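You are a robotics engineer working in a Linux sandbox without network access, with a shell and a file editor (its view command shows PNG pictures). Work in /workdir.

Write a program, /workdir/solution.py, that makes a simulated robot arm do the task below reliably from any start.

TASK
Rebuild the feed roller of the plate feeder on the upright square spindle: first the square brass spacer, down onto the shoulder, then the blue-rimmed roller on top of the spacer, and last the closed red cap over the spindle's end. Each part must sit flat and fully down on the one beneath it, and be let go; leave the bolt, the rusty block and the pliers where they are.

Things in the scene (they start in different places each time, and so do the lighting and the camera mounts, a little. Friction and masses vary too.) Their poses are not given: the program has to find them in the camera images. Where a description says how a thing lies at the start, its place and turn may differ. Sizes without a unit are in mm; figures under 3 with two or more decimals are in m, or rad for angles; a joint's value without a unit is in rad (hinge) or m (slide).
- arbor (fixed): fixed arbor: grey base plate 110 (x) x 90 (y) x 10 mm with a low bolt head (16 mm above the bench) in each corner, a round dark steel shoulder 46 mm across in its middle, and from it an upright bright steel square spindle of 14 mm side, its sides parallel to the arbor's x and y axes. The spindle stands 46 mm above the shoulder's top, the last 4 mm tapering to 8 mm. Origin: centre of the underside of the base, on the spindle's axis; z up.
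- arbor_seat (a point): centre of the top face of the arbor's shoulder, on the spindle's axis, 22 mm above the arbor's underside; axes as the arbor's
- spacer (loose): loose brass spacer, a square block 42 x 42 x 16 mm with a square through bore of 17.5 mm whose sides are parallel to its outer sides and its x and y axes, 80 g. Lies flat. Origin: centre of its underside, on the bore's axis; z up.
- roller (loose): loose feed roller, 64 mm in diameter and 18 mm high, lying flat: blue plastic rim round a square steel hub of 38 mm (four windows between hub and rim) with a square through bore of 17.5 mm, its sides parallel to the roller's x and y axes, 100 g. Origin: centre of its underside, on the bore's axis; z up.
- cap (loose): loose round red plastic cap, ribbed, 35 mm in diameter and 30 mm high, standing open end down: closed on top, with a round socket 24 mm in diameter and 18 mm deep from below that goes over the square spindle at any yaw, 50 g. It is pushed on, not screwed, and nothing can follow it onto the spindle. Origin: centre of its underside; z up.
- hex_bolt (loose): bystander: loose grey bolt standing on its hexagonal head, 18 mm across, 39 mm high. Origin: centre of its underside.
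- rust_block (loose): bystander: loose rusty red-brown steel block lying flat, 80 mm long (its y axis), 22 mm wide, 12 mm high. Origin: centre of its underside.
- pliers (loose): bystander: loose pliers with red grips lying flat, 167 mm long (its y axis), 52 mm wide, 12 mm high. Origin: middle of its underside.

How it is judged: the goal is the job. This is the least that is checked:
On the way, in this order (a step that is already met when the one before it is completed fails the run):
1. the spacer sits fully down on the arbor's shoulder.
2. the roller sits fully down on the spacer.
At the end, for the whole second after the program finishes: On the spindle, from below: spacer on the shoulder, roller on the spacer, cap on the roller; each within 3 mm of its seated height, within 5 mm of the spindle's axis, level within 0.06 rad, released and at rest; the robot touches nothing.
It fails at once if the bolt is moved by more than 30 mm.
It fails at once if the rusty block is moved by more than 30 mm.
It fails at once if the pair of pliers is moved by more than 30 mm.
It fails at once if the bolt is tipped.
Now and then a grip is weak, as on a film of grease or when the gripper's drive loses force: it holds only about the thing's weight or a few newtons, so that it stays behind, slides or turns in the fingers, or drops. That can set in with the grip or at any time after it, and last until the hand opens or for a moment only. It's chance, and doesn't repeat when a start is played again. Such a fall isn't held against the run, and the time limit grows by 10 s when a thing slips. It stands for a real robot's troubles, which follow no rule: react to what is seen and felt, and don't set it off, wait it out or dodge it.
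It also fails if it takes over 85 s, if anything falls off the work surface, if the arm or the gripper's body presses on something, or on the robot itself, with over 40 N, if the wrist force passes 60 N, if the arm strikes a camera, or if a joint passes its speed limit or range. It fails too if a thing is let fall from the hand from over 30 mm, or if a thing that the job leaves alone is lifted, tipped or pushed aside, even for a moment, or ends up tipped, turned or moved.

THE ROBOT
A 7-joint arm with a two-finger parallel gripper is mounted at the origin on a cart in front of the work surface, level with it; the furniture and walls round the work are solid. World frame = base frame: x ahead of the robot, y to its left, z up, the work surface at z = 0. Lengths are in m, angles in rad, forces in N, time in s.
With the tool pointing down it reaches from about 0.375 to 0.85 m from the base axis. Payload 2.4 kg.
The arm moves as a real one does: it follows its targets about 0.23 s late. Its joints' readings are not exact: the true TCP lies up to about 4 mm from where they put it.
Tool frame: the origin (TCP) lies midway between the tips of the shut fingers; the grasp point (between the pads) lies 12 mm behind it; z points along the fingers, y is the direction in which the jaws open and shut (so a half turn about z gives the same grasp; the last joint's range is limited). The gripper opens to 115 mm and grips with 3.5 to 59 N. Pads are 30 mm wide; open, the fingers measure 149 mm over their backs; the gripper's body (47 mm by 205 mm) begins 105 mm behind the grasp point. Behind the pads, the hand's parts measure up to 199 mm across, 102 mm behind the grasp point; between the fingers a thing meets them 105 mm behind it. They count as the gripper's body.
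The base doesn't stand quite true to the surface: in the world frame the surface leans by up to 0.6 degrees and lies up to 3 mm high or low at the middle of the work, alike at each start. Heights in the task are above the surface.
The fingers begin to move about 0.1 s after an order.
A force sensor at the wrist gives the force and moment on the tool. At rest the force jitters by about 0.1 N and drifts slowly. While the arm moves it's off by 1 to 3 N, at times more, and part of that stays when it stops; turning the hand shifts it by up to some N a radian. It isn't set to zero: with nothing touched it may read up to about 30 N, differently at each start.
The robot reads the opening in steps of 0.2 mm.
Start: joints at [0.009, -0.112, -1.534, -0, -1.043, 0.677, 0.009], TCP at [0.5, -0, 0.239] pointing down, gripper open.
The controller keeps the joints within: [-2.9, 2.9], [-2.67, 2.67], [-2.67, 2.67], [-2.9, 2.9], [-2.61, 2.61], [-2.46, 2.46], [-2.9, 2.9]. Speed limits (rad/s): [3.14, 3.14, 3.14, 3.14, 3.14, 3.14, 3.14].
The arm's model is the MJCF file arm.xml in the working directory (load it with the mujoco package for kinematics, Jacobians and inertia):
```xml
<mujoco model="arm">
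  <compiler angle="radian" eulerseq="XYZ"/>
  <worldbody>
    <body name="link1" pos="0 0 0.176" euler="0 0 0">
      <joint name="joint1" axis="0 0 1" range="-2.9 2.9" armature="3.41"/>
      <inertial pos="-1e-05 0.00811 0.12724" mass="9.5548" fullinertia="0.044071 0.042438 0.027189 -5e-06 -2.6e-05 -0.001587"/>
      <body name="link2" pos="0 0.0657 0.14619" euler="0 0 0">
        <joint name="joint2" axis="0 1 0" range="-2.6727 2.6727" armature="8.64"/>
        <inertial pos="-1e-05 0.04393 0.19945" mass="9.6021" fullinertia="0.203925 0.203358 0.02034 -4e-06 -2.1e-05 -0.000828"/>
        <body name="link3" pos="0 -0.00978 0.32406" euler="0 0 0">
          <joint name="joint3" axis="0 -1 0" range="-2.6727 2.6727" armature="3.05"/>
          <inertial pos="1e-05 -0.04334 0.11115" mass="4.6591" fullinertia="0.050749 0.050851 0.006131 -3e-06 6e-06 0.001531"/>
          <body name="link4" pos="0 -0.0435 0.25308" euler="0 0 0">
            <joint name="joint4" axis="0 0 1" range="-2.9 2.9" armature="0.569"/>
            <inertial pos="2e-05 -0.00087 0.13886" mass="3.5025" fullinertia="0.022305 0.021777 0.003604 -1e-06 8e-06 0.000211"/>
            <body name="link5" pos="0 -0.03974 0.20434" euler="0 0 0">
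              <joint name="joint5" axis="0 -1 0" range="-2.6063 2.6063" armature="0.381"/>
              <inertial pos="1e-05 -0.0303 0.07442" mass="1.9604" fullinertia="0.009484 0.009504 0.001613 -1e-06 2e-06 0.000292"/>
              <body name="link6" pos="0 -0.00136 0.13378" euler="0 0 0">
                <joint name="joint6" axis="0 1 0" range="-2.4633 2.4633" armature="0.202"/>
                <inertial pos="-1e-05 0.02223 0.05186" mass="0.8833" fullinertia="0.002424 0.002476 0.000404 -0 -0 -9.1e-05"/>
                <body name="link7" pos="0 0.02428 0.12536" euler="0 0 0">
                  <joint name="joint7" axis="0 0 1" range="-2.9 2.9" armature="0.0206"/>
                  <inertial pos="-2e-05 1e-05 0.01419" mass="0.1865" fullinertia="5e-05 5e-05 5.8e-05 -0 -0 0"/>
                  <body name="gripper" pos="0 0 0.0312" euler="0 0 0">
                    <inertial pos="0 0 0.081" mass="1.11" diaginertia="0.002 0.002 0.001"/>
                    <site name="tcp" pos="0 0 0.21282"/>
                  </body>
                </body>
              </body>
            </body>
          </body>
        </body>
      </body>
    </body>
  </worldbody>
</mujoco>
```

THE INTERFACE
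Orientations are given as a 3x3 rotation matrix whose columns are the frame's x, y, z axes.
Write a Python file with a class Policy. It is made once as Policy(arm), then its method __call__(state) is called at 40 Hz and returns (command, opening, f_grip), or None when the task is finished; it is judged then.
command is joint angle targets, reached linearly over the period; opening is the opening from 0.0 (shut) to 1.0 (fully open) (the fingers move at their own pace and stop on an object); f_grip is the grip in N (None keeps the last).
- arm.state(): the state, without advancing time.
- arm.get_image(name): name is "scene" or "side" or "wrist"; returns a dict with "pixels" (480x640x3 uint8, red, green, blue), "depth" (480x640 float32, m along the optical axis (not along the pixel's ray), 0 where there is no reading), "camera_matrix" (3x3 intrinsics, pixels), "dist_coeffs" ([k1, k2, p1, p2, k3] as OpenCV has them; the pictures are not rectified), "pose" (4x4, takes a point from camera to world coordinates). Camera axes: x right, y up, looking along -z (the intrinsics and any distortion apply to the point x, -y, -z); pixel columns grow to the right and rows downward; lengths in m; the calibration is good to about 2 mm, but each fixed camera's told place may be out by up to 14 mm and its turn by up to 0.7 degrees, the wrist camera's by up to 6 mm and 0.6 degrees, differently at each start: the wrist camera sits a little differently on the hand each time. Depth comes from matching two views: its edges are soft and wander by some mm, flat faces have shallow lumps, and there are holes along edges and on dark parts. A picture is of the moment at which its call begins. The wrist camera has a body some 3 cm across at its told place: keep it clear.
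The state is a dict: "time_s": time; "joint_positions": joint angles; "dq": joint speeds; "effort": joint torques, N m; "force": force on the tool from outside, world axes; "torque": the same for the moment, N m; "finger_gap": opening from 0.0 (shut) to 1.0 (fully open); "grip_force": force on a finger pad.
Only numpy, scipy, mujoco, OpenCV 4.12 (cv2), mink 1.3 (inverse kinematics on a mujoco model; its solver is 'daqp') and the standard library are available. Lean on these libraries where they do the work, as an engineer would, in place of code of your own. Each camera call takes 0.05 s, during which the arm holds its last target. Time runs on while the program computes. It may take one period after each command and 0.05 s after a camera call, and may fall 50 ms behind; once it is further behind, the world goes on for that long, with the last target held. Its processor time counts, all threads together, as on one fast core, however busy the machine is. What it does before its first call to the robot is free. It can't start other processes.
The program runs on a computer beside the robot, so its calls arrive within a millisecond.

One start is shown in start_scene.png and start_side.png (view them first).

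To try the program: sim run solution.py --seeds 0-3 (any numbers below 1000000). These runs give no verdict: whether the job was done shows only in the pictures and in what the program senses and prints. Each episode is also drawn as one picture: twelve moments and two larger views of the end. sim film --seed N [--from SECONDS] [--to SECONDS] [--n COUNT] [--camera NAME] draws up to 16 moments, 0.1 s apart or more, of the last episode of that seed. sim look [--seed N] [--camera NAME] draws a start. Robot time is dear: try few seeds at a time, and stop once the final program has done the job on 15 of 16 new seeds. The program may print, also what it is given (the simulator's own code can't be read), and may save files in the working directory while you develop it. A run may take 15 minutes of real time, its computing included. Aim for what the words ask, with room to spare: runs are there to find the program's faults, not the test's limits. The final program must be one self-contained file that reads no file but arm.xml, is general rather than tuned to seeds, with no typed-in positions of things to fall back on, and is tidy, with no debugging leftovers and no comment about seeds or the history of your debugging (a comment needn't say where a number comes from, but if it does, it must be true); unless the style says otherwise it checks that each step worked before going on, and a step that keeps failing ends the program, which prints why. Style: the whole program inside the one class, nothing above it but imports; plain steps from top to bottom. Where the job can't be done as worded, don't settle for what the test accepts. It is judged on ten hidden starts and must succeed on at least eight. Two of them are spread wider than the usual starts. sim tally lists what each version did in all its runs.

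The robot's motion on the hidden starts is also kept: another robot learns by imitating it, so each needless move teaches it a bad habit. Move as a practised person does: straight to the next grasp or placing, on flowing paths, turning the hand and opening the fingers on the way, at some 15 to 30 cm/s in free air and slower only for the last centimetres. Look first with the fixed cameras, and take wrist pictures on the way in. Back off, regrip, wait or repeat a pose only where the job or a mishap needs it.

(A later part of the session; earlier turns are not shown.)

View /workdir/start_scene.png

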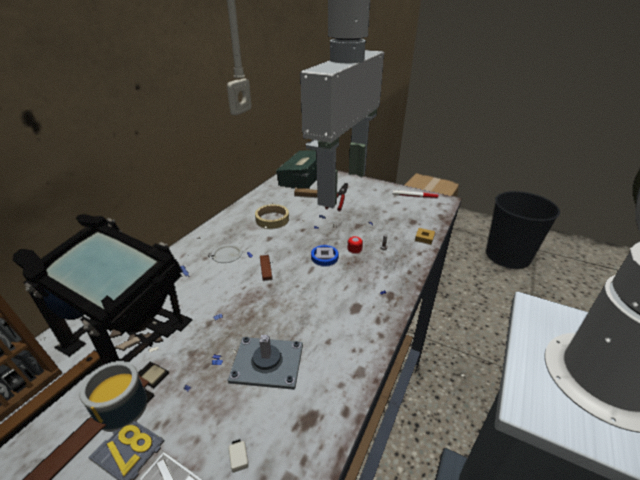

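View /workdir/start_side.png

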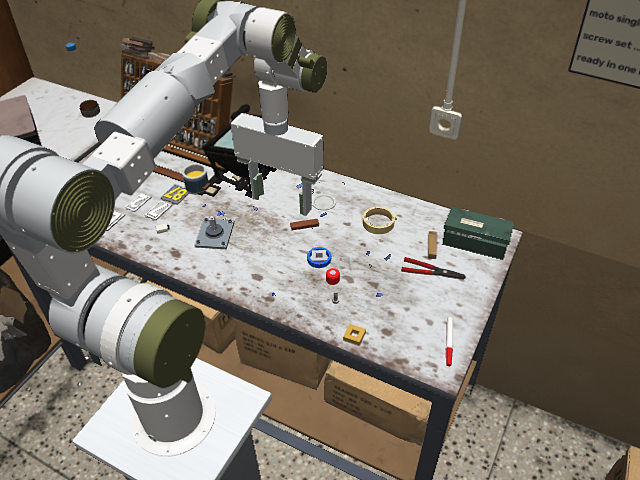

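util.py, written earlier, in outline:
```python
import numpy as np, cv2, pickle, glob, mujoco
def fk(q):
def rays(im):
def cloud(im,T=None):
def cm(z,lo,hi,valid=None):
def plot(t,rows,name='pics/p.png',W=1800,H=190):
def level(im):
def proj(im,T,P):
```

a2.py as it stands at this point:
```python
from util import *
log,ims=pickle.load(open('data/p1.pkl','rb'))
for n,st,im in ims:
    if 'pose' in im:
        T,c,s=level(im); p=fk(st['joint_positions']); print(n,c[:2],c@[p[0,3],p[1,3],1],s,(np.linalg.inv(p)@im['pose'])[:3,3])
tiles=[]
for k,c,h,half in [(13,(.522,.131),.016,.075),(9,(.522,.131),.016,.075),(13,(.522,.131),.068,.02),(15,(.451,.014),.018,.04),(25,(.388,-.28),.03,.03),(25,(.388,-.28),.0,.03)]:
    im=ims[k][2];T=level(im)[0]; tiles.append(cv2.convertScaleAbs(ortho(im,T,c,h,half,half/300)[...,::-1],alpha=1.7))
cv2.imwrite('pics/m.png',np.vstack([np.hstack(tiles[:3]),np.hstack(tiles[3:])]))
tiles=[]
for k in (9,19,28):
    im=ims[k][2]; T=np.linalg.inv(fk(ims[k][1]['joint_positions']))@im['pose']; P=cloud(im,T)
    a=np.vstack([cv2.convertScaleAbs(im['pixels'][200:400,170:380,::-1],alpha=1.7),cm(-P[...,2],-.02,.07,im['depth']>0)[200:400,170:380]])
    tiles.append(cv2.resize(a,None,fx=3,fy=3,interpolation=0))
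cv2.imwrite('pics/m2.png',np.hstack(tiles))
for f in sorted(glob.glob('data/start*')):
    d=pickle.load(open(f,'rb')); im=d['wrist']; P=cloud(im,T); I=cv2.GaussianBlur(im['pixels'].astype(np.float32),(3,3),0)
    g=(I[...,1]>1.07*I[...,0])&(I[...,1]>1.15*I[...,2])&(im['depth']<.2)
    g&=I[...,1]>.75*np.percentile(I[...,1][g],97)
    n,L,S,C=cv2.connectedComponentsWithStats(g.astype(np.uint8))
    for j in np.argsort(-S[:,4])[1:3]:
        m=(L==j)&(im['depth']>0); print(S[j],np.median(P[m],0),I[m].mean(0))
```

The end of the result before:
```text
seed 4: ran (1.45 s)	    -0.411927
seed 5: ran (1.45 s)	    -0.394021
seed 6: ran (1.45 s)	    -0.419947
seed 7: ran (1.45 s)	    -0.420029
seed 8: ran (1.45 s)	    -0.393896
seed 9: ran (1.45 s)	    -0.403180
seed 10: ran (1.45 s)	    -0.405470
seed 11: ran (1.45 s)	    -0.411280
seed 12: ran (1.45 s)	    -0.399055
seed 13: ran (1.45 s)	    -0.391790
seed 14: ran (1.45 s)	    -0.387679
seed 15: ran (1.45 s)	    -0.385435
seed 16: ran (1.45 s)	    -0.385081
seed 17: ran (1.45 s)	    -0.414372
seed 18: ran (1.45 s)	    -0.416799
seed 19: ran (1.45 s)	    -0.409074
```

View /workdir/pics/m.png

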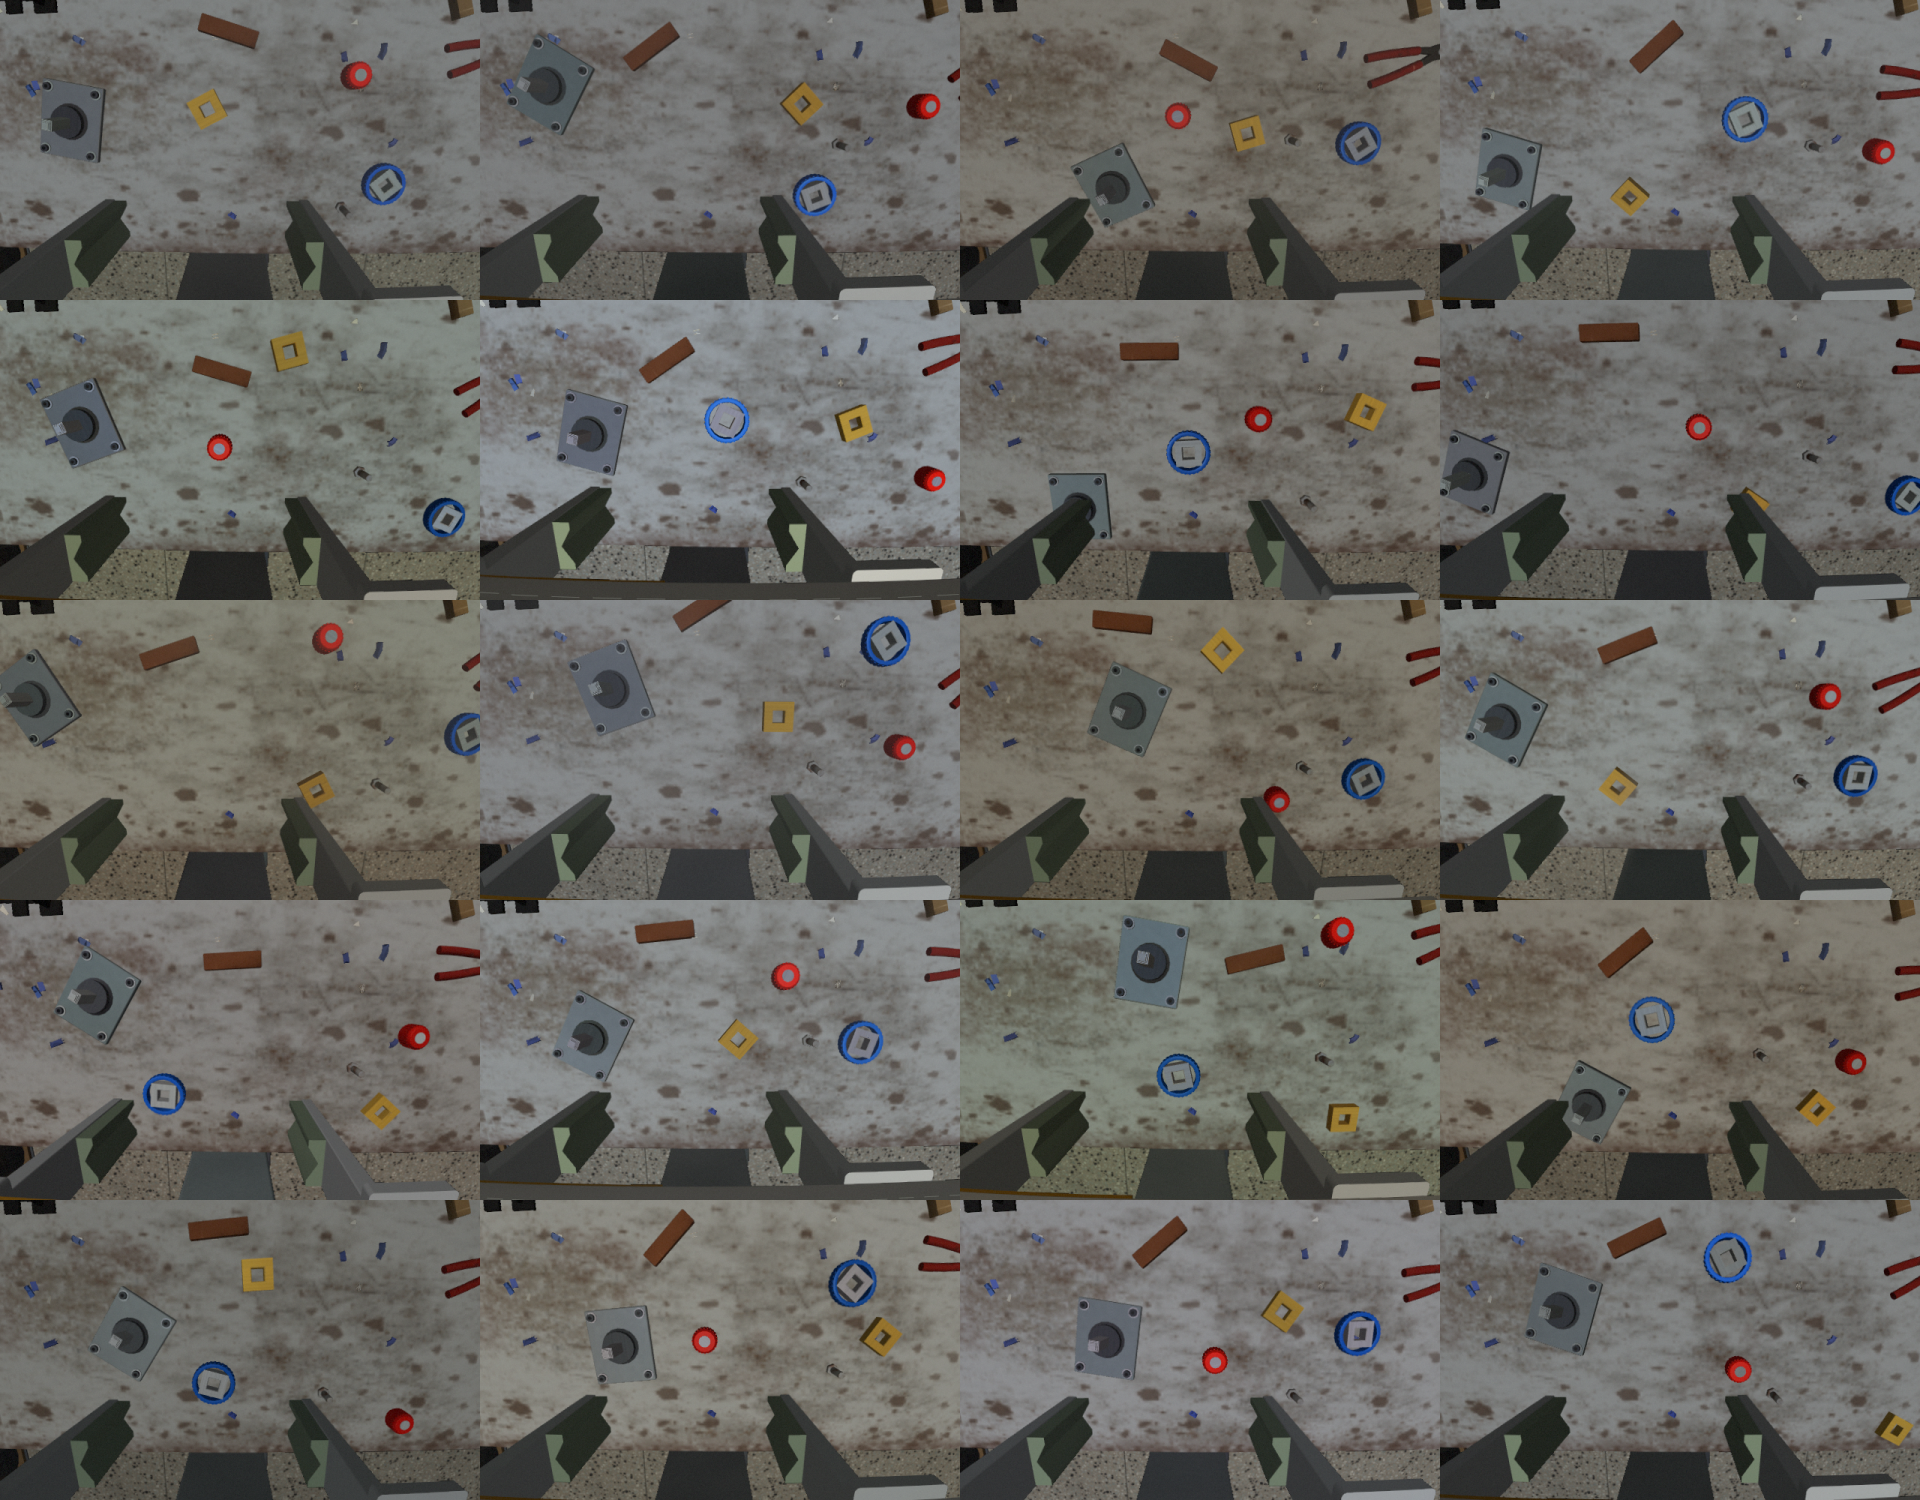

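```bash
cd /workdir; cat > solution.py <<'E'
from itertools import permutations
from types import SimpleNamespace

import cv2
import mink
import mujoco
import numpy as np
from scipy.spatial.transform import Rotation


class Policy:
    """Threads the spacer, the roller and the cap onto the arbor's spindle.

    The job is the generator `job`, which yields one command per period. Each
    step returns None if it worked, or else a few words on what went wrong.

    A hand pose is [x, y, z, yaw, tilt about x, tilt about y]. A thing's place
    is `origin` (the centre of its underside) and `axes`. Units: m, rad, N, s.
    """

    PERIOD = 0.025
    TRIES = 5

    # The hand, in the tool frame.
    DOWN = np.diag([-1.0, 1.0, -1.0])
    STROKE = 0.115
    PAD_LENGTH = 0.060
    FINGER_HALF = np.array([0.015, 0.0085])
    BODY_HALF = np.array([0.0235, 0.1025])
    GRIP = 30.0

    # The arbor, in its own frame; the corner bolts are written as x + iy.
    BOLTS = np.array([45 + 35j, -45 + 35j, -45 - 35j, 45 - 35j]) / 1000
    BOLT_TOP = 0.016
    SPINDLE_TOP = 0.068

    # Motion. Paces and accelerations are for [across, up and down, turning].
    SPEED = 0.26
    TURN_SPEED = 1.4
    ACCELERATION = (0.9, 0.9, 5.0)
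    OVER_BENCH = 0.060
    OVER_SPINDLE = 0.086

    def __init__(self, arm):
        cv2.setNumThreads(1)
        self.arm = arm
        model = mujoco.MjModel.from_xml_path("arm.xml")
        self.commanded = mink.Configuration(model)
        self.measured = mink.Configuration(model)
        self.hand_task = mink.FrameTask("tcp", "site", 1.0, 0.5, lm_damping=1e-4)
        self.posture_task = mink.PostureTask(model, 1e-3)
        self.joint_limits = [
            mink.ConfigurationLimit(model, min_distance_from_limits=0.05),
            mink.VelocityLimit(model, {f"joint{i}": 2.4 for i in range(1, 8)}),
        ]
        self.random = np.random.default_rng(0)
        # seat: its underside above the bench once fitted; tips: the fingertips
        # above its underside when gripped; hue: OpenCV's, as (middle, spread).
        self.parts = [
            SimpleNamespace(name="spacer", width=0.042, height=0.016, seat=0.022, tips=0.004, hue=(21, 6)),
            SimpleNamespace(name="roller", width=0.064, height=0.018, seat=0.038, tips=0.004, hue=(109, 9)),
            SimpleNamespace(name="cap", width=0.035, height=0.030, seat=0.056, tips=0.006, hue=(0, 6)),
        ]
        self.mount_error = np.zeros(3)
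        self.opening = self.STROKE
        self.script = self.job()

    def __call__(self, state):
        self.state = state
        self.tcp, self.tool = self.hand_at(state["joint_positions"])
        return next(self.script, None)

    # ------------------------------------------------------------------ the job

    def job(self):
        self.commanded.update(self.state["joint_positions"])
        self.posture_task.set_target(self.state["joint_positions"])
        self.pose = np.r_[self.tcp, self.yaw_of(self.tool @ self.DOWN), 0.0, 0.0]
        self.goal = self.pose.copy()
        self.velocity = np.zeros(6)
        self.pace = np.zeros(3)

        trouble = self.survey()
        if trouble:
            print(f"Stopping: {trouble}.")
            return
        for part in self.parts:
            for _ in range(self.TRIES):
                trouble = yield from self.fit(part)
                if trouble:
                    print(f"{part.name}: {trouble}")
                    lost = yield from self.recover(part)
                    if lost:
                        print(f"Stopping: the {part.name} {lost}.")
                        return
                if self.is_seated(part):
                    print(f"{part.name}: seated")
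                    break
            else:
                print(f"Stopping: the {part.name} is not on after {self.TRIES} tries ({trouble}).")
                return
        yield from self.until(lambda: abs(self.tcp[2] - self.goal[2]) < 0.003)

    def survey(self):
        """Find everything with the fixed cameras, then sharpen it with the wrist camera."""
        scene, side, wrist = (self.look(name) for name in ("scene", "side", "wrist"))
        if not self.calibrate_wrist(wrist):
            return "the wrist camera does not show the finger pads"
        score, rough = max((self.spot_arbor(view) for view in (scene, wrist)), key=lambda s: s[0])
        if score < 0.3:
            return "the arbor is not in sight"
        self.arbor = SimpleNamespace(origin=self.on_bench(wrist, rough), axes=wrist.bench, measured=False)
        self.measure_arbor(wrist)
        self.tall = self.tall_things(scene)
        for part in self.parts:
            if not self.spot_part(part, (scene, side, wrist)):
                return f"the {part.name} is not in sight"
            self.measure_part(part, wrist)
        return None

    def fit(self, part):
        for step in (self.reach, self.grasp, self.lift, self.carry, self.thread, self.release):
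            trouble = yield from step(part)
            if trouble:
                return trouble
        return None

    def reach(self, part):
        """Go over the part, turning the hand and setting the fingers on the way."""
        part.grip_yaw = None
        for distance in (0.12, 0.035):
            pose, self.opening, room = self.plan_grasp(part)
            pose[2] = self.passing_height(part)
            self.head_for(pose)
            yield from self.until(lambda: self.way_left() < distance)
            seen = self.measure_part(part, self.look())
        if not seen:
            return "it is not where it was seen"
        return None

    def grasp(self, part):
        """Come down round the part and shut the fingers on it."""
        pose, self.opening, room = self.plan_grasp(part)
        if room < 0:
            return "there is no room for the fingers"
        self.aim(pose)
        yield from self.until(lambda: self.way_left(commanded=True) < 0.010
                              and abs(self.gap() - self.opening) < 0.008)
        self.go_to_height(pose[2], 0.15)
        bumped = self.feeler(10)
        yield from self.until(lambda: self.pose[2] < pose[2] + part.height + 0.008 or bumped())
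        self.go_to_height(pose[2], 0.07)
        yield from self.until(lambda: self.tcp[2] < pose[2] + 0.005 or bumped())
        if bumped():
            self.halt()
            return "the fingers met something on the way down"
        self.opening = 0.0
        gaps = []
        while len(gaps) < 16 or gaps[-4] - gaps[-1] > 0.0005:
            gaps.append(self.gap())
            yield self.advance()
        return None if self.holds(part) else "the fingers shut on nothing"

    def lift(self, part):
        """Raise the part clear of what stands round it."""
        start = self.pose[2]
        on_spindle = np.linalg.norm((part.origin - self.arbor.origin)[:2]) < 0.085
        self.go_to_height(max(self.arbor.origin[2] + self.OVER_SPINDLE + part.tips, start + 0.01), 0.22)
        clear = self.goal[2] - 0.008 if on_spindle else min(start + 0.032, self.goal[2] - 0.008)
        snagged = self.feeler(20)
        yield from self.until(lambda: self.pose[2] > clear or snagged() or not self.holds(part))
        if snagged():
            self.halt()
            yield from self.open_fingers(part)
            return "it is stuck"
        return None if self.holds(part) else "it stayed behind"

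    def carry(self, part):
        """Bring the bore over the spindle, checking both in wrist pictures on the way."""
        self.note_hold(part, self.grip_tcp, self.grip_tool)
        part.place_yaw = None
        pose = self.plan_placing(part, self.OVER_SPINDLE)
        self.head_for(pose)
        for distance in (0.07, 0.008):
            yield from self.until(lambda: self.way_left() < distance or not self.holds(part))
            trouble = self.check_hold(part)
            if trouble:
                return trouble
            pose = self.plan_placing(part, self.OVER_SPINDLE)
            self.aim(pose)
            self.go_to_height(pose[2], 0.1)
        return None if self.arbor.in_sight else "the arbor is not where it was seen"

    def thread(self, part):
        """Lower the part over the spindle's tip by feel, then down onto its seat."""
        for nudge in ([0, 0], [0, 0], [0.0015, 0], [-0.0015, 0], [0, 0.0015], [0, -0.0015]):
            pose = self.plan_placing(part, self.SPINDLE_TOP)
            pose[:2] += nudge
            tip = pose[2]
            seat = tip - self.SPINDLE_TOP + part.seat
            self.aim(pose)
            self.go_to_height(tip + 0.001, 0.04)
            yield from self.until(lambda: self.pose[2] < tip + 0.006 and self.lined_up()
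                                  or not self.holds(part), 2.0)
            touched = self.feeler(5)
            for height, speed in ((tip - 0.005, 0.025), (seat + 0.0003, 0.05)):
                self.go_to_height(seat - 0.0012, speed)
                yield from self.until(lambda: self.tcp[2] < height or touched() or not self.holds(part), 2.0)
            self.halt(sideways=False)
            trouble = self.check_hold(part)
            if trouble or self.is_seated(part):
                return trouble
            print(f"{part.name}: it caught on the spindle")
            self.go_to_height(self.plan_placing(part, self.SPINDLE_TOP)[2] + 0.012, 0.08)
            yield from self.until(lambda: self.tcp[2] > self.goal[2] - 0.003 or not self.holds(part))
            trouble = self.check_hold(part)
            if trouble:
                return trouble
        return "it will not go over the spindle"

    def release(self, part):
        """Let go, rise past the spindle and see that the part has stayed on its seat."""
        yield from self.open_fingers(part)
        top = self.arbor.origin[2] + max(self.SPINDLE_TOP, part.seat + part.height)
        self.go_to_height(top + 0.022, 0.22)
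        yield from self.until(lambda: self.pose[2] > top - 0.012)
        view = self.look()
        seen = self.measure_part(part, view)
        for later in self.parts[self.parts.index(part) + 1:][:1]:
            self.measure_part(later, view)
        yield from self.until(lambda: self.pose[2] > top)
        return None if seen and self.is_seated(part) else "it did not stay on its seat"

    def recover(self, part):
        """After a mishap: empty the hand, then find where the part has come to rest."""
        self.brake()
        if self.opening == 0 and self.holds(part):
            yield from self.set_down(part)
        self.opening = max(self.opening, part.width + 0.025)
        yield from self.until(lambda: self.gap() > part.width + 0.004)
        self.go_to_height(max(self.pose[2], self.arbor.origin[2] + 0.12), 0.2)
        yield from self.until(lambda: self.way_left() < 0.01)
        for _ in range(12):
            before = part.origin
            if not self.measure_part(part, self.look(), within=0.3):
                views = [self.look(name) for name in ("scene", "side", "wrist")]
                if not self.spot_part(part, views):
                    self.go_to_height(self.arbor.origin[2] + 0.24, self.SPEED)
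                    yield from self.until(lambda: self.way_left() < 0.01)
                    continue
            if np.linalg.norm(part.origin - before) < 0.002:
                return None
            yield from self.until(lambda: False, 0.1)
        return "cannot be found at rest"

    def set_down(self, part):
        """Put a badly held part on the nearest free patch of the bench and let go."""
        spot = self.free_spot(self.look(), part)
        self.go_to_height(max(self.pose[2], self.arbor.origin[2] + self.OVER_SPINDLE + 0.015), 0.15)
        yield from self.until(lambda: self.way_left(commanded=True) < 0.01)
        self.head_for(np.r_[spot[:2], self.goal[2:4], 0, 0])
        yield from self.until(lambda: self.way_left(commanded=True) < 0.01 or not self.holds(part))
        touched = self.feeler(5)
        for height, speed in ((part.width / 2 + 0.025, 0.15), (part.tips + 0.001, 0.03)):
            self.go_to_height(spot[2] + height - 0.001, speed)
            yield from self.until(lambda: self.tcp[2] < spot[2] + height + speed * 0.1 - 0.003
                                  or touched() or not self.holds(part))
        self.halt()
        yield from self.open_fingers(part)

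    def open_fingers(self, part):
        held = self.gap()
        self.opening = max(held, part.width) + 0.02
        yield from self.until(lambda: self.gap() > held + 0.002)

    # ------------------------------------------------------------------- checks

    def gap(self):
        return self.state["finger_gap"] * self.STROKE

    def holds(self, part):
        return self.gap() > 0.75 * part.width

    def feeler(self, newtons):
        """A test for whether the upright force has changed by so much from now."""
        start = self.state["force"][2]
        return lambda: abs(self.state["force"][2] - start) > newtons

    def check_hold(self, part):
        """Measure the arbor and the held part in one wrist picture."""
        if not self.holds(part):
            return "it slipped out of the fingers"
        view = self.look()
        self.measure_arbor(view)
        part.origin = view.tcp + view.tool @ part.held_origin
        if not self.measure_part(part, view, level=view.tool @ part.held_axes[:, 2]):
            return "it has turned in the fingers"
        self.note_hold(part, view.tcp, view.tool)
        return "it has tipped in the fingers" if -part.held_axes[2, 2] < np.cos(0.25) else None

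    def note_hold(self, part, tcp, tool):
        part.held_origin = tool.T @ (part.origin - tcp)
        part.held_axes = tool.T @ part.axes

    def is_seated(self, part):
        x, y, z = (part.origin - self.arbor.origin) @ self.arbor.axes
        level = part.axes[:, 2] @ self.arbor.axes[:, 2] > np.cos(0.08)
        return part.measured and level and np.hypot(x, y) < 0.005 and abs(z - part.seat) < 0.0025

    def lined_up(self):
        turn = Rotation.from_matrix(self.tool.T @ self.tool_axes(self.goal)).magnitude()
        return np.linalg.norm(self.tcp[:2] - self.goal[:2]) < 0.0009 and turn < 0.02

    # ----------------------------------------------------------------- planning

    def plan_grasp(self, part):
        """The grasp with room for the hand that takes least turning: pose, opening, room."""
        normal = part.axes[:, 2]
        tilt = self.tilt_between([0, 0, 1], normal) if normal[2] < np.cos(0.08) else np.zeros(2)
        position = part.origin + part.tips * normal
        part_yaw = self.yaw_of(Rotation.from_rotvec([*-tilt, 0]).as_matrix() @ part.axes)
        now = self.pose[3] if part.grip_yaw is None else part.grip_yaw
        if part.name == "spacer" and part.measured:
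            # By its flats, or failing that by its corners, in the pads' grooves.
            grips = [(part_yaw + k * np.pi / 4, part.width * np.sqrt(1 + k % 2), 2.0 * (k % 2))
                     for k in range(-8, 9)]
        else:
            grips = [(now + k * np.pi / 18, part.width, 0.0) for k in range(-12, 13)]

        options = []
        for yaw, width, cost in grips:
            if abs(yaw) > 1.9:
                continue
            pose = np.r_[position, yaw, tilt]
            cost += abs(yaw - now) + 0.4 * abs(yaw) + self.crowding(position, yaw)
            if part.name != "cap" and part.measured and self.arbor.measured:
                cost += 0.7 * self.placing_yaw(part, part_yaw - yaw, yaw)[0]
            near = (part.neighbours - position) @ self.tool_axes(pose)
            near = np.abs(near[near[:, 2] < part.tips - 0.0055, :2])
            for margin, penalty in ((0.010, 0.0), (0.005, 0.6)):
                outer = width / 2 + margin + 2 * self.FINGER_HALF[1]
                room = self.room_round(near, [self.FINGER_HALF[0], outer])
                options.append((cost + penalty + 400 * max(0.0, 0.010 - room), pose, width + 2 * margin, room))
        _, pose, opening, room = min(options, key=lambda option: option[0])
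        part.grip_yaw = pose[3]
        self.grip_tcp, self.grip_tool = position, self.tool_axes(pose)
        return pose, opening, room

    def plan_placing(self, part, height):
        """The hand pose that holds the part square on the spindle's axis, so high above the bench."""
        held = self.DOWN @ part.held_axes
        now = self.pose[3] if part.place_yaw is None else part.place_yaw
        part.place_yaw = self.placing_yaw(part, self.yaw_of(held), now)[1]
        pose = np.r_[0, 0, 0, part.place_yaw, 0, 0]
        if held[2, 2] < np.cos(0.05):
            pose[4:] = self.tilt_between(self.tool_axes(pose) @ part.held_axes[:, 2], self.arbor.axes[:, 2])
        pose[:3] = self.arbor.origin + height * self.arbor.axes[:, 2] - self.tool_axes(pose) @ part.held_origin
        return pose

    def placing_yaw(self, part, yaw_in_hand, now):
        """Cost and hand yaw of the handiest way to match the bore to the spindle."""
        if part.name == "cap":
            yaws = now + np.arange(-12, 13) * np.pi / 18
        else:
            yaws = self.yaw_of(self.arbor.axes) - yaw_in_hand + np.arange(-6, 7) * np.pi / 2
        return min((abs(yaw - now) + 0.4 * abs(yaw) + self.crowding(self.arbor.origin, yaw), yaw)
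                   for yaw in yaws if abs(yaw) < 1.9)

    def crowding(self, position, yaw):
        """Cost of the gripper's body coming close to the tall things on the bench."""
        near = (self.tall - complex(*position[:2])) * np.exp(-1j * yaw)
        return 150 * max(0.0, 0.03 - self.room_round(np.abs(np.c_[near.real, near.imag]), self.BODY_HALF))

    def passing_height(self, part):
        """How high the empty hand should arrive over the part."""
        way = (part.origin - self.pose[:3])[:2]
        to_arbor = (self.arbor.origin - self.pose[:3])[:2]
        along = np.clip(way @ to_arbor / max(way @ way, 1e-9), 0.4, 1)
        by_spindle = np.linalg.norm(along * way - to_arbor) < 0.075
        bench = self.on_bench(self.wrist_view, part.origin)[2]
        return max(bench + (self.OVER_SPINDLE if by_spindle else self.OVER_BENCH),
                   part.origin[2] + part.height + 0.025)

    # ------------------------------------------------------------------- motion

    def head_for(self, pose):
        """Set off on a straight line, with the turn spread over the way."""
        self.goal = np.array(pose, float)
        way = self.goal - self.pose
        spans = np.array([np.linalg.norm(way[:2]), abs(way[2]), np.linalg.norm(way[3:])])
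        duration = max(np.linalg.norm(way[:3]) / self.SPEED, spans[2] / self.TURN_SPEED, 0.2)
        climb = self.pace[1] if way[2] > 0 else 0.0
        self.pace = np.maximum(spans / duration * [1, 1, 1.15], [0.08, max(climb, 0.02), 0.4])

    def aim(self, pose):
        """Correct the goal's place and turn, leaving its height."""
        self.goal = np.r_[pose[:2], self.goal[2], pose[3:]]
        self.pace[2] = np.clip(3 * np.linalg.norm((self.goal - self.pose)[3:]), self.pace[2], self.TURN_SPEED)

    def go_to_height(self, height, speed):
        self.goal[2], self.pace[1] = height, speed

    def brake(self):
        self.goal = self.pose + 0.15 * self.velocity

    def halt(self, sideways=True):
        """Take the target back to where the arm is, so that its lag presses no further."""
        axes = slice(0 if sideways else 2, 3)
        self.pose[axes] = self.goal[axes] = self.tcp[axes]
        self.velocity[axes] = 0

    def way_left(self, commanded=False):
        """Distance to the goal, counting a turn as the way that the fingers swing."""
        position, tool = (self.pose[:3], self.tool_axes(self.pose)) if commanded else (self.tcp, self.tool)
        turn = Rotation.from_matrix(tool.T @ self.tool_axes(self.goal)).magnitude()
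        return np.hypot(np.linalg.norm(self.goal[:3] - position), 0.06 * turn)

    def until(self, done, timeout=6.0):
        end = self.state["time_s"] + timeout
        while not done() and self.state["time_s"] < end:
            yield self.advance()

    def advance(self):
        """One period's move towards the goal, easing in and out; returns the command."""
        channels = (slice(0, 2), slice(2, 3), slice(3, 6))
        for axes, pace, acceleration in zip(channels, self.pace, self.ACCELERATION):
            way = self.goal[axes] - self.pose[axes]
            distance = np.linalg.norm(way)
            ease = 0.04 * acceleration
            speed = min(pace, np.sqrt(1.4 * acceleration * distance + ease ** 2) - ease)
            change = way * speed / max(distance, 1e-9) - self.velocity[axes]
            self.velocity[axes] += change * min(1, acceleration * self.PERIOD / max(np.linalg.norm(change), 1e-9))
        self.pose += self.velocity * self.PERIOD
        rotation = mink.SO3.from_matrix(self.tool_axes(self.pose))
        self.hand_task.set_target(mink.SE3.from_rotation_and_translation(rotation, self.pose[:3]))
        rates = mink.solve_ik(self.commanded, [self.hand_task, self.posture_task], self.PERIOD, "daqp",
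                              damping=1e-6, limits=self.joint_limits)
        self.commanded.integrate_inplace(rates, self.PERIOD)
        return self.commanded.q.copy(), min(self.opening / self.STROKE, 1.0), self.GRIP

    # ----------------------------------------------------------- finding things

    def look(self, camera="wrist"):
        """Take a picture, fit the bench's plane in it and balance its colours on the bench."""
        tcp, tool = self.hand_at(self.arm.state()["joint_positions"])
        shot = self.arm.get_image(camera)
        view = SimpleNamespace(tcp=tcp, tool=tool, depth=shot["depth"], matrix=shot["camera_matrix"],
                               distortion=np.array(shot["dist_coeffs"], float),
                               eye=shot["pose"][:3, 3].copy(), axes=shot["pose"][:3, :3] * [1, -1, -1])
        if camera == "wrist":
            view.eye -= tool @ self.mount_error
            self.wrist_view = view
        pixels = np.mgrid[4:640:8, 4:480:8].reshape(2, -1).T
        points = self.points_at(view, pixels)
        low = (abs(points[:, 2]) < 0.04) & (abs(np.hypot(points[:, 0], points[:, 1]) - 0.58) < 0.26)
        view.ground, normal = self.fit_plane(points[low])
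        view.bench = self.axes_along(normal)
        white = np.median(shot["pixels"][pixels[low, 1], pixels[low, 0]], axis=0)
        view.colour = cv2.transform(shot["pixels"], np.diag(120 / white))
        view.hsv = cv2.cvtColor(view.colour, cv2.COLOR_RGB2HSV)
        view.grey = cv2.cvtColor(view.colour, cv2.COLOR_RGB2GRAY)
        return view

    def calibrate_wrist(self, view):
        """Find how far the wrist camera is from its told place, by the tops of the open pads."""
        green = cv2.transform(cv2.blur(view.colour, (3, 3)), np.array([[-4.0, 8.0, -4.0]]))
        pixels = np.argwhere((green > 40) & (view.depth > 0) & (view.depth < 0.2))[:, ::-1]
        along = (self.points_at(view, pixels) - view.tcp) @ view.tool[:, 2]
        along = along[abs(along + self.PAD_LENGTH) < 0.01]
        if len(along) < 200:
            return False
        top = np.median(along[along < np.percentile(along, 20) + 0.001])
        pad = np.array([[-15, 0], [-9, 0], [0, 5.5], [9, 0], [15, 0], [15, 9], [-15, 9]]) / 1000
        pad[:, 1] += self.gap() / 2
        score, found = self.match(view, green, view.tcp + top * view.tool[:, 2], view.tool @ self.DOWN,
                                  [(0, 255, [pad, -pad])], half=0.072, search=0.009, grain=0.0005)
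        error = found - (view.tcp - self.PAD_LENGTH * view.tool[:, 2])
        self.mount_error = error @ view.tool
        view.eye, view.ground = view.eye - error, view.ground - error
        return score > 0.4

    def spot_arbor(self, view):
        """Score and rough place of what looks most like a dark boss on a raised grey plate."""
        grain, half = 0.004, 0.8
        centre = self.on_bench(view, np.zeros(3)) + 0.014 * view.bench[:, 2]
        radius = np.hypot(*np.mgrid[-20:21, -20:21]) * grain
        shape = ((radius < 0.025) * 1.0 + (radius < 0.055)).astype(np.float32)
        scores = 1.0
        for image in (120 - np.float32(view.grey), np.clip(self.heights(view), -0.01, 0.03)):
            plan = self.plan_view(view, image, centre, view.bench, half, grain)
            scores = scores * np.maximum(cv2.matchTemplate(plan, shape, cv2.TM_CCOEFF_NORMED), 0)
        scores *= cv2.blur(plan, (9, 9))[20:-20, 20:-20] > 0.014
        _, score, _, cell = cv2.minMaxLoc(scores)
        return score, centre + view.bench[:, :2] @ ((np.array(cell) + 20) * grain - half)

    def measure_arbor(self, view):
        """Place the arbor by the bolt heads in its corners."""
        arbor, up = self.arbor, view.bench[:, 2]
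        arbor.in_sight = False
        centre = self.on_bench(view, arbor.origin) + self.BOLT_TOP * up
        plan = self.plan_view(view, np.float32(view.grey), centre, view.bench, 0.09, 0.001)
        spots = cv2.GaussianBlur(plan, (0, 0), 4.5) - cv2.GaussianBlur(plan, (0, 0), 2.5)
        radius = np.hypot(*np.mgrid[-90:91, -90:91]) / 1000
        spots *= abs(radius - abs(self.BOLTS[0])) < (0.01 if arbor.measured else 0.03)
        peaks = np.argwhere((spots == cv2.dilate(spots, np.ones((13, 13)))) & (spots > 8))
        bolt = [(-0.005, 150, [self.circle(0.007)])]
        bolt += [(z, 45, [self.circle(0.0048)]) for z in (-0.005, -0.0025, 0)]
        bolt += [(0, 15, [self.circle(0.0023)])]
        heads = []
        for cell in sorted(peaks, key=lambda cell: -spots[tuple(cell)])[:8]:
            guess = centre + view.bench[:, :2] @ (cell[::-1] - 90) / 1000
            score, found = self.match(view, view.grey, guess, view.bench, bolt, half=0.008, search=0.005,
                                      grain=0.00025, background=100)
            if score > 0.8:
                heads.append(complex(*(found - centre) @ view.bench[:, :2]))
        heads = np.array(heads)

        known = np.exp(1j * self.yaw_of(view.bench.T @ arbor.axes))
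        guesses = [(p - known * a, known) for p in heads for a in self.BOLTS if arbor.measured]
        for p, q in permutations(heads, 2):
            for a, b in permutations(self.BOLTS, 2):
                if abs(abs(p - q) - abs(a - b)) < 0.002:
                    turn = np.exp(1j * np.angle((p - q) / (a - b)))
                    guesses.append(((p + q - turn * (a + b)) / 2, turn))
        fits = []
        for shift, turn in guesses:
            if abs(shift) < (0.009 if arbor.measured else 0.033):
                seen, model = np.nonzero(abs(heads[:, None] - shift - turn * self.BOLTS) < 0.002)
                fits.append((len(seen) - abs(shift), heads[seen], self.BOLTS[model], turn))
        if not fits:
            return
        _, seen, model, turn = max(fits, key=lambda fit: fit[0])
        if len(seen) > 1:
            turn = np.exp(1j * np.angle(np.vdot(model - model.mean(), seen - seen.mean())))
        shift = seen.mean() - turn * model.mean()
        arbor.origin = centre + view.bench @ [shift.real, shift.imag, -self.BOLT_TOP]
        arbor.axes = self.axes_along(up, np.angle(turn))
        arbor.measured = arbor.in_sight = True

    def tall_things(self, scene):
        """Where things on the bench reach up to the gripper's body, as x + iy."""
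        heights = self.heights(scene)
        solid = cv2.blur(np.float32((heights > 0.11) & (heights < 0.21)), (7, 7)) > 0.6
        points = self.points_at(scene, np.argwhere((solid & (scene.depth > 0))[::2, ::2])[:, ::-1] * 2)
        height = (points - scene.ground) @ scene.bench[:, 2]
        points = points[(abs(height - 0.16) < 0.05) & (abs(np.hypot(*points[:, :2].T) - 0.6) < 0.3)]
        error = self.spot_arbor(scene)[1] - self.arbor.origin
        if np.linalg.norm(error[:2]) < 0.03:
            points = points - error
        cells, counts = np.unique(np.round(points[:, 0] + 1j * points[:, 1], 2), return_counts=True)
        return cells[counts > 2]

    def spot_part(self, part, views):
        """Place the part roughly, at the patch of its colour that has most nearly its outline."""
        patches = [patch for view in views for patch in self.patches(part, view)[1] if patch.height < 0.1]
        best = max(patches, key=lambda patch: patch.likeness, default=None)
        if best is None or best.likeness < 0.5:
            return False
        part.origin, part.axes = self.on_bench(self.wrist_view, best.centre), np.eye(3)
        part.measured, part.neighbours = False, np.zeros((0, 3))
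        return True

    def patches(self, part, view):
        """The mask of the part's colour, and its patches that lie within reach."""
        middle, spread = part.hue
        hues = np.uint8(abs((np.arange(256) - middle + 90) % 180 - 90) <= spread) * 255
        mask = cv2.LUT(view.hsv[..., 0], hues) & cv2.inRange(view.hsv, (0, 105, 22), (255, 255, 255))
        joined = cv2.morphologyEx(mask, cv2.MORPH_CLOSE, np.ones((3, 3)))
        rim = self.circle(part.width * (0.56 if part.name == "spacer" else 0.5))
        solid = np.vstack([np.c_[rim, np.full(len(rim), side * part.height / 2)] for side in (-1, 1)])
        patches = []
        for contour in cv2.findContours(joined, cv2.RETR_EXTERNAL, cv2.CHAIN_APPROX_SIMPLE)[0]:
            left, top, columns, rows = cv2.boundingRect(contour)
            if min(columns, rows) < 8 or max(columns, rows) > 200:
                continue
            box = np.s_[top:top + rows, left:left + columns]
            depths = view.depth[box][(mask[box] > 0) & (view.depth[box] > 0)]
            hull = cv2.convexHull(contour)
            moments = cv2.moments(hull)
            if len(depths) < 20 or moments["m00"] < 40:
                continue
            pixel = np.array([[moments["m10"], moments["m01"]]]) / moments["m00"]
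            centre = view.eye + self.rays(view, pixel)[0] * (np.median(depths) + part.height / 3)
            height = (centre - view.ground) @ view.bench[:, 2]
            if height < -0.02 or not 0.28 < np.hypot(*centre[:2]) < 0.87:
                continue
            outline = cv2.convexHull(np.float32(self.project(view, centre + solid)))
            shared = cv2.intersectConvexConvex(outline, np.float32(hull))[0]
            likeness = shared / (cv2.contourArea(outline) + moments["m00"] - shared)
            patches.append(SimpleNamespace(hull=hull, centre=centre, height=height, likeness=likeness))
        return mask, patches

    def measure_part(self, part, view, within=0.05, level=None):
        """Place the part finely in a wrist picture: its top by depth, its axis by its outline."""
        mask, patches = self.patches(part, view)
        patches = [patch for patch in patches if np.linalg.norm((patch.centre - part.origin)[:2]) < within]
        patch = max(patches, key=lambda patch: patch.likeness, default=None)
        if patch is None or patch.likeness < 0.5:
            return False
        inside = cv2.fillConvexPoly(np.zeros_like(mask), patch.hull, 1)
        pixels = cv2.findNonZero(cv2.erode(inside, np.ones((5, 5))) & (view.depth > 0)).reshape(-1, 2)
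        face, normal = self.largest_face(self.points_at(view, pixels[::len(pixels) // 1200 + 1]))
        level = view.bench[:, 2] if level is None else level
        if normal @ level > np.cos(0.06):
            normal = level
        if normal[2] < 0.7:
            return False
        sight = patch.centre - view.eye
        middle = view.eye + sight * ((face - view.eye) @ normal - part.height / 2) / (sight @ normal)
        top = middle + normal * part.height / 2
        axes = self.axes_along(normal, self.square_turn(part, view, mask, top, normal))
        score, top = self.match(view, mask, top, axes, self.drawing(part), half=part.width * 0.6 + 0.008,
                                search=0.006, grain=0.0003)
        part.score = score
        if score < 0.8:
            return False
        part.origin, part.axes, part.measured = top - normal * part.height, axes, True

        free = (cv2.dilate(inside, np.ones((15, 15))) == 0) & (view.depth > 0)
        points = self.points_at(view, np.argwhere(free[::4, ::4])[:, ::-1] * 4)
        beyond_hand = (points - view.tcp) @ view.tool[:, 2] > 0.008
        part.neighbours = points[beyond_hand & (np.linalg.norm((points - top)[:, :2], axis=1) < 0.08)]
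        return True

    def square_turn(self, part, view, mask, top, normal):
        """The turn of the part's square bore, from the directions of its straight edges."""
        if part.name == "cap":
            return 0.0
        plan, colour = (self.plan_view(view, np.float32(image), top, self.axes_along(normal), 0.036, 0.0004)
                        for image in (view.grey, mask))
        if part.name == "roller":
            use = (np.hypot(*np.mgrid[-90:91, -90:91]) < 58) & (cv2.dilate(colour, np.ones((9, 9))) < 128)
        else:
            plan, use = colour, np.ones(colour.shape, bool)
        plan = cv2.GaussianBlur(plan, (0, 0), 2)
        slope = (cv2.Scharr(plan, -1, 1, 0) + 1j * cv2.Scharr(plan, -1, 0, 1))[use]
        return np.angle(np.sum(abs(slope) ** 2 * np.exp(4j * np.angle(slope)))) / 4

    def drawing(self, part):
        """The part's coloured body as slices from below: (height from its top, shade, outlines)."""
        depths = np.linspace(-part.height, 0, 9)
        if part.name == "spacer":
            square = np.array([[1, 1], [-1, 1], [-1, -1], [1, -1]]) / 2
            return [(z, 255, [square * part.width, square * 0.0175]) for z in depths]
        if part.name == "roller":
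            return [(z, 255, [self.circle(0.0317 if z < 0 else 0.031), self.circle(0.0255)]) for z in depths]
        body = [(z, 255, [self.circle(0.0172 if z < -0.005 else 0.0155)]) for z in depths]
        return body + [(0, 0, [self.circle(0.008)])]

    def free_spot(self, view, part):
        """The nearest patch of bare bench with room for the part and the fingers."""
        centre = self.on_bench(view, view.tcp)
        bare = np.float32((abs(self.heights(view)) < 0.006) & (cv2.medianBlur(view.depth, 5) > 0))
        plan = self.plan_view(view, bare, centre, view.bench, 0.24, 0.004) > 0.5
        room = cv2.distanceTransform(np.uint8(plan), cv2.DIST_L2, 5) * 0.004
        y, x = np.mgrid[-60:61, -60:61] * 0.004
        cost = np.hypot(x, y) + 10 * np.maximum(0, part.width / 2 + 0.04 - room)
        cost += abs(np.hypot(centre[0] + x, centre[1] + y) - 0.52) > 0.12
        best = np.argmin(cost)
        return centre + view.bench[:, :2] @ [x.flat[best], y.flat[best]]

    # ---------------------------------------------------------- camera geometry

    def match(self, view, image, centre, axes, slices, half, search, grain, background=0):
        """Draw the slices as the camera would see them and find them near `centre`: score, place."""
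        eye = (view.eye - centre) @ axes
        cells, spare = round(half / grain), round(search / grain)
        drawn = np.full((2 * cells + 1, 2 * cells + 1), background, np.uint8)
        for z, shade, outlines in slices:
            seen = [eye[:2] + (outline - eye[:2]) * eye[2] / (eye[2] - z) for outline in outlines]
            cv2.fillPoly(drawn, [np.int32(np.round((s / grain + cells) * 16)) for s in seen], shade, shift=4)
        plan = self.plan_view(view, image, centre, axes, (cells + spare) * grain, grain)
        plan, drawn = (cv2.GaussianBlur(np.float32(picture), (0, 0), 2) for picture in (plan, drawn))
        _, score, _, cell = cv2.minMaxLoc(cv2.matchTemplate(plan, drawn, cv2.TM_CCOEFF_NORMED))
        return score, centre + axes[:, :2] @ (np.array(cell) - spare) * grain

    @staticmethod
    def plan_view(view, image, centre, axes, half, grain):
        """Resample the image on a square of the plane through `centre`: columns along x, rows along y."""
        cells = round(half / grain)
        corner = centre - cells * grain * (axes[:, 0] + axes[:, 1]) - view.eye
        to_ray = view.axes.T @ np.c_[grain * axes[:, :2], corner]
        maps = cv2.initUndistortRectifyMap(view.matrix, view.distortion, np.linalg.inv(to_ray), np.eye(3),
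                                           (2 * cells + 1, 2 * cells + 1), cv2.CV_32FC1)
        return cv2.remap(image, *maps, cv2.INTER_LINEAR)

    def heights(self, view):
        """Each pixel's height above the bench, or 0 where there is no depth."""
        pixels = np.mgrid[3.5:480:8, 3.5:640:8].reshape(2, -1).T[:, ::-1]
        slope = np.float32(self.rays(view, pixels) @ view.bench[:, 2]).reshape(60, 80)
        depth = cv2.medianBlur(view.depth, 3)
        eye = float((view.eye - view.ground) @ view.bench[:, 2])
        return (eye + depth * cv2.resize(slope, (640, 480))) * (depth > 0)

    def points_at(self, view, pixels):
        return view.eye + self.rays(view, pixels) * view.depth[pixels[:, 1], pixels[:, 0], None]

    @staticmethod
    def rays(view, pixels):
        flat = cv2.undistortPoints(np.ascontiguousarray(pixels, float)[:, None], view.matrix, view.distortion)
        return cv2.transform(flat, view.axes)[:, 0]

    @staticmethod
    def project(view, points):
        local = (points - view.eye) @ view.axes
        return cv2.projectPoints(local, np.zeros(3), np.zeros(3), view.matrix, view.distortion)[0][:, 0]

    # ----------------------------------------------------------- plain geometry

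    def hand_at(self, joints):
        self.measured.update(joints)
        hand = self.measured.get_transform_frame_to_world("tcp", "site")
        return hand.translation(), hand.rotation().as_matrix()

    def tool_axes(self, pose):
        turn = Rotation.from_rotvec([pose[4], pose[5], 0]) * Rotation.from_rotvec([0, 0, pose[3]])
        return turn.as_matrix() @ self.DOWN

    def axes_along(self, normal, yaw=0.0):
        return self.tool_axes([0, 0, 0, yaw, *self.tilt_between([0, 0, 1], normal)]) @ self.DOWN

    def largest_face(self, points):
        """Centre and upward normal of the plane that holds most of the points."""
        a, b, c = points[self.random.integers(len(points), size=(3, 80))]
        normals = np.cross(b - a, c - a) + [0, 0, 1e-12]
        normals /= np.linalg.norm(normals, axis=1, keepdims=True)
        on_plane = abs(np.einsum("ik,jk->ij", normals, points) - np.sum(normals * a, axis=1)[:, None]) < 0.001
        return self.fit_plane(points[on_plane[np.argmax(on_plane.sum(axis=1))]])

    @staticmethod
    def fit_plane(points):
        """Centre and upward normal of the points' plane, leaving out strays."""
        kept = points
        for _ in range(6):
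            centre = kept.mean(axis=0)
            normal = np.linalg.eigh(np.cov(kept.T))[1][:, 0]
            off = abs((points - centre) @ normal)
            kept = points[off <= 3.5 * np.median(off)]
        return centre, normal * np.sign(normal[2])

    @staticmethod
    def room_round(points, half):
        """Least distance from points (|x|, |y|) to a rectangle; negative if one is inside."""
        outside = points - half
        distance = np.hypot(*np.maximum(outside, 0).T) + np.minimum(outside.max(axis=1), 0)
        return distance.min(initial=1.0)

    @staticmethod
    def tilt_between(start, end):
        axis = np.cross(start, end)
        return (axis / np.sinc(np.arctan2(np.linalg.norm(axis), np.dot(start, end)) / np.pi))[:2]

    @staticmethod
    def yaw_of(axes):
        return np.arctan2(axes[1, 0] - axes[0, 1], axes[0, 0] + axes[1, 1])

    @staticmethod
    def circle(radius):
        angles = np.arange(32) * np.pi / 16
        return radius * np.c_[np.cos(angles), np.sin(angles)]
E
cat > off.py <<'E'
from util import *
import time,sys
from solution import Policy
class Arm:
    def __init__(s,d): s.d=d
    def state(s): return s.d['state']
    def get_image(s,n): return s.d[n]
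def mk(f):
    d=pickle.load(open(f,'rb')); p=Policy(Arm(d)); p.state=d['state']; return p,d
if __name__=='__main__':
  E=[]
  for f in sorted(glob.glob('data/start*')):
    p,d=mk(f); om=p.match; sc=[]
    def m(*a,**k):
        r=om(*a,**k); sc.append(round(r[0],2)); return r
    p.match=m
    t=time.process_time(); r=p(d['state']); t=time.process_time()-t
    V=[p.look(n) for n in ('scene','side','wrist')]; E.append(p.mount_error)
    print(f[11:-4],'%.2fs'%t,'mount',p.mount_error*1e3,sc)
    print('  arbor',p.arbor.origin,'%.2f'%p.yaw_of(p.arbor.axes),p.arbor.measured,[(round(s,2),round(1e3*np.linalg.norm((c-p.arbor.origin)[:2]))) for s,c in map(p.spot_arbor,V)],'tall %.3f'%abs(p.tall-complex(*p.arbor.origin[:2])).min(),len(p.tall))
    for q in p.parts:
        o=[]
        for v in V:
            P=[a for a in p.patches(q,v)[1] if a.height<.1]; dd=[np.linalg.norm((a.centre-q.origin)[:2]) for a in P]
            o.append('%.2f(%2d)/%.2f'%(*max([(a.likeness,e*1e3) for a,e in zip(P,dd) if e<.05],default=(0,0)),max([a.likeness for a,e in zip(P,dd) if e>=.05],default=0)))
        print('  ',q.name.ljust(6),q.origin,q.measured,'%.2f'%getattr(q,'score',0),'h %.1f'%(1e3*(q.origin-V[2].ground)@V[2].bench[:,2]),'tilt %.2f'%np.arccos(q.axes[2,2]),o)
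  print(np.mean(E,0),np.std(E,0))
E
python off.py
```

```text
Traceback (most recent call last):
  File "/workdir/off.py", line 17, in <module>
    t=time.process_time(); r=p(d['state']); t=time.process_time()-t
                             ~^^^^^^^^^^^^
  File "/workdir/solution.py", line 71, in __call__
    return next(self.script, None)
  File "/workdir/solution.py", line 83, in job
    trouble = self.survey()
  File "/workdir/solution.py", line 109, in survey
    score, rough = max((self.spot_arbor(view) for view in (scene, wrist)), key=lambda s: s[0])
                   ~~~^^^^^^^^^^^^^^^^^^^^^^^^^^^^^^^^^^^^^^^^^^^^^^^^^^^^^^^^^^^^^^^^^^^^^^^^
  File "/workdir/solution.py", line 109, in <genexpr>
    score, rough = max((self.spot_arbor(view) for view in (scene, wrist)), key=lambda s: s[0])
                        ~~~~~~~~~~~~~~~^^^^^^
  File "/workdir/solution.py", line 485, in spot_arbor
    centre = self.on_bench(view, np.zeros(3)) + 0.014 * view.bench[:, 2]
             ^^^^^^^^^^^^^
AttributeError: 'Policy' object has no attribute 'on_bench'
```

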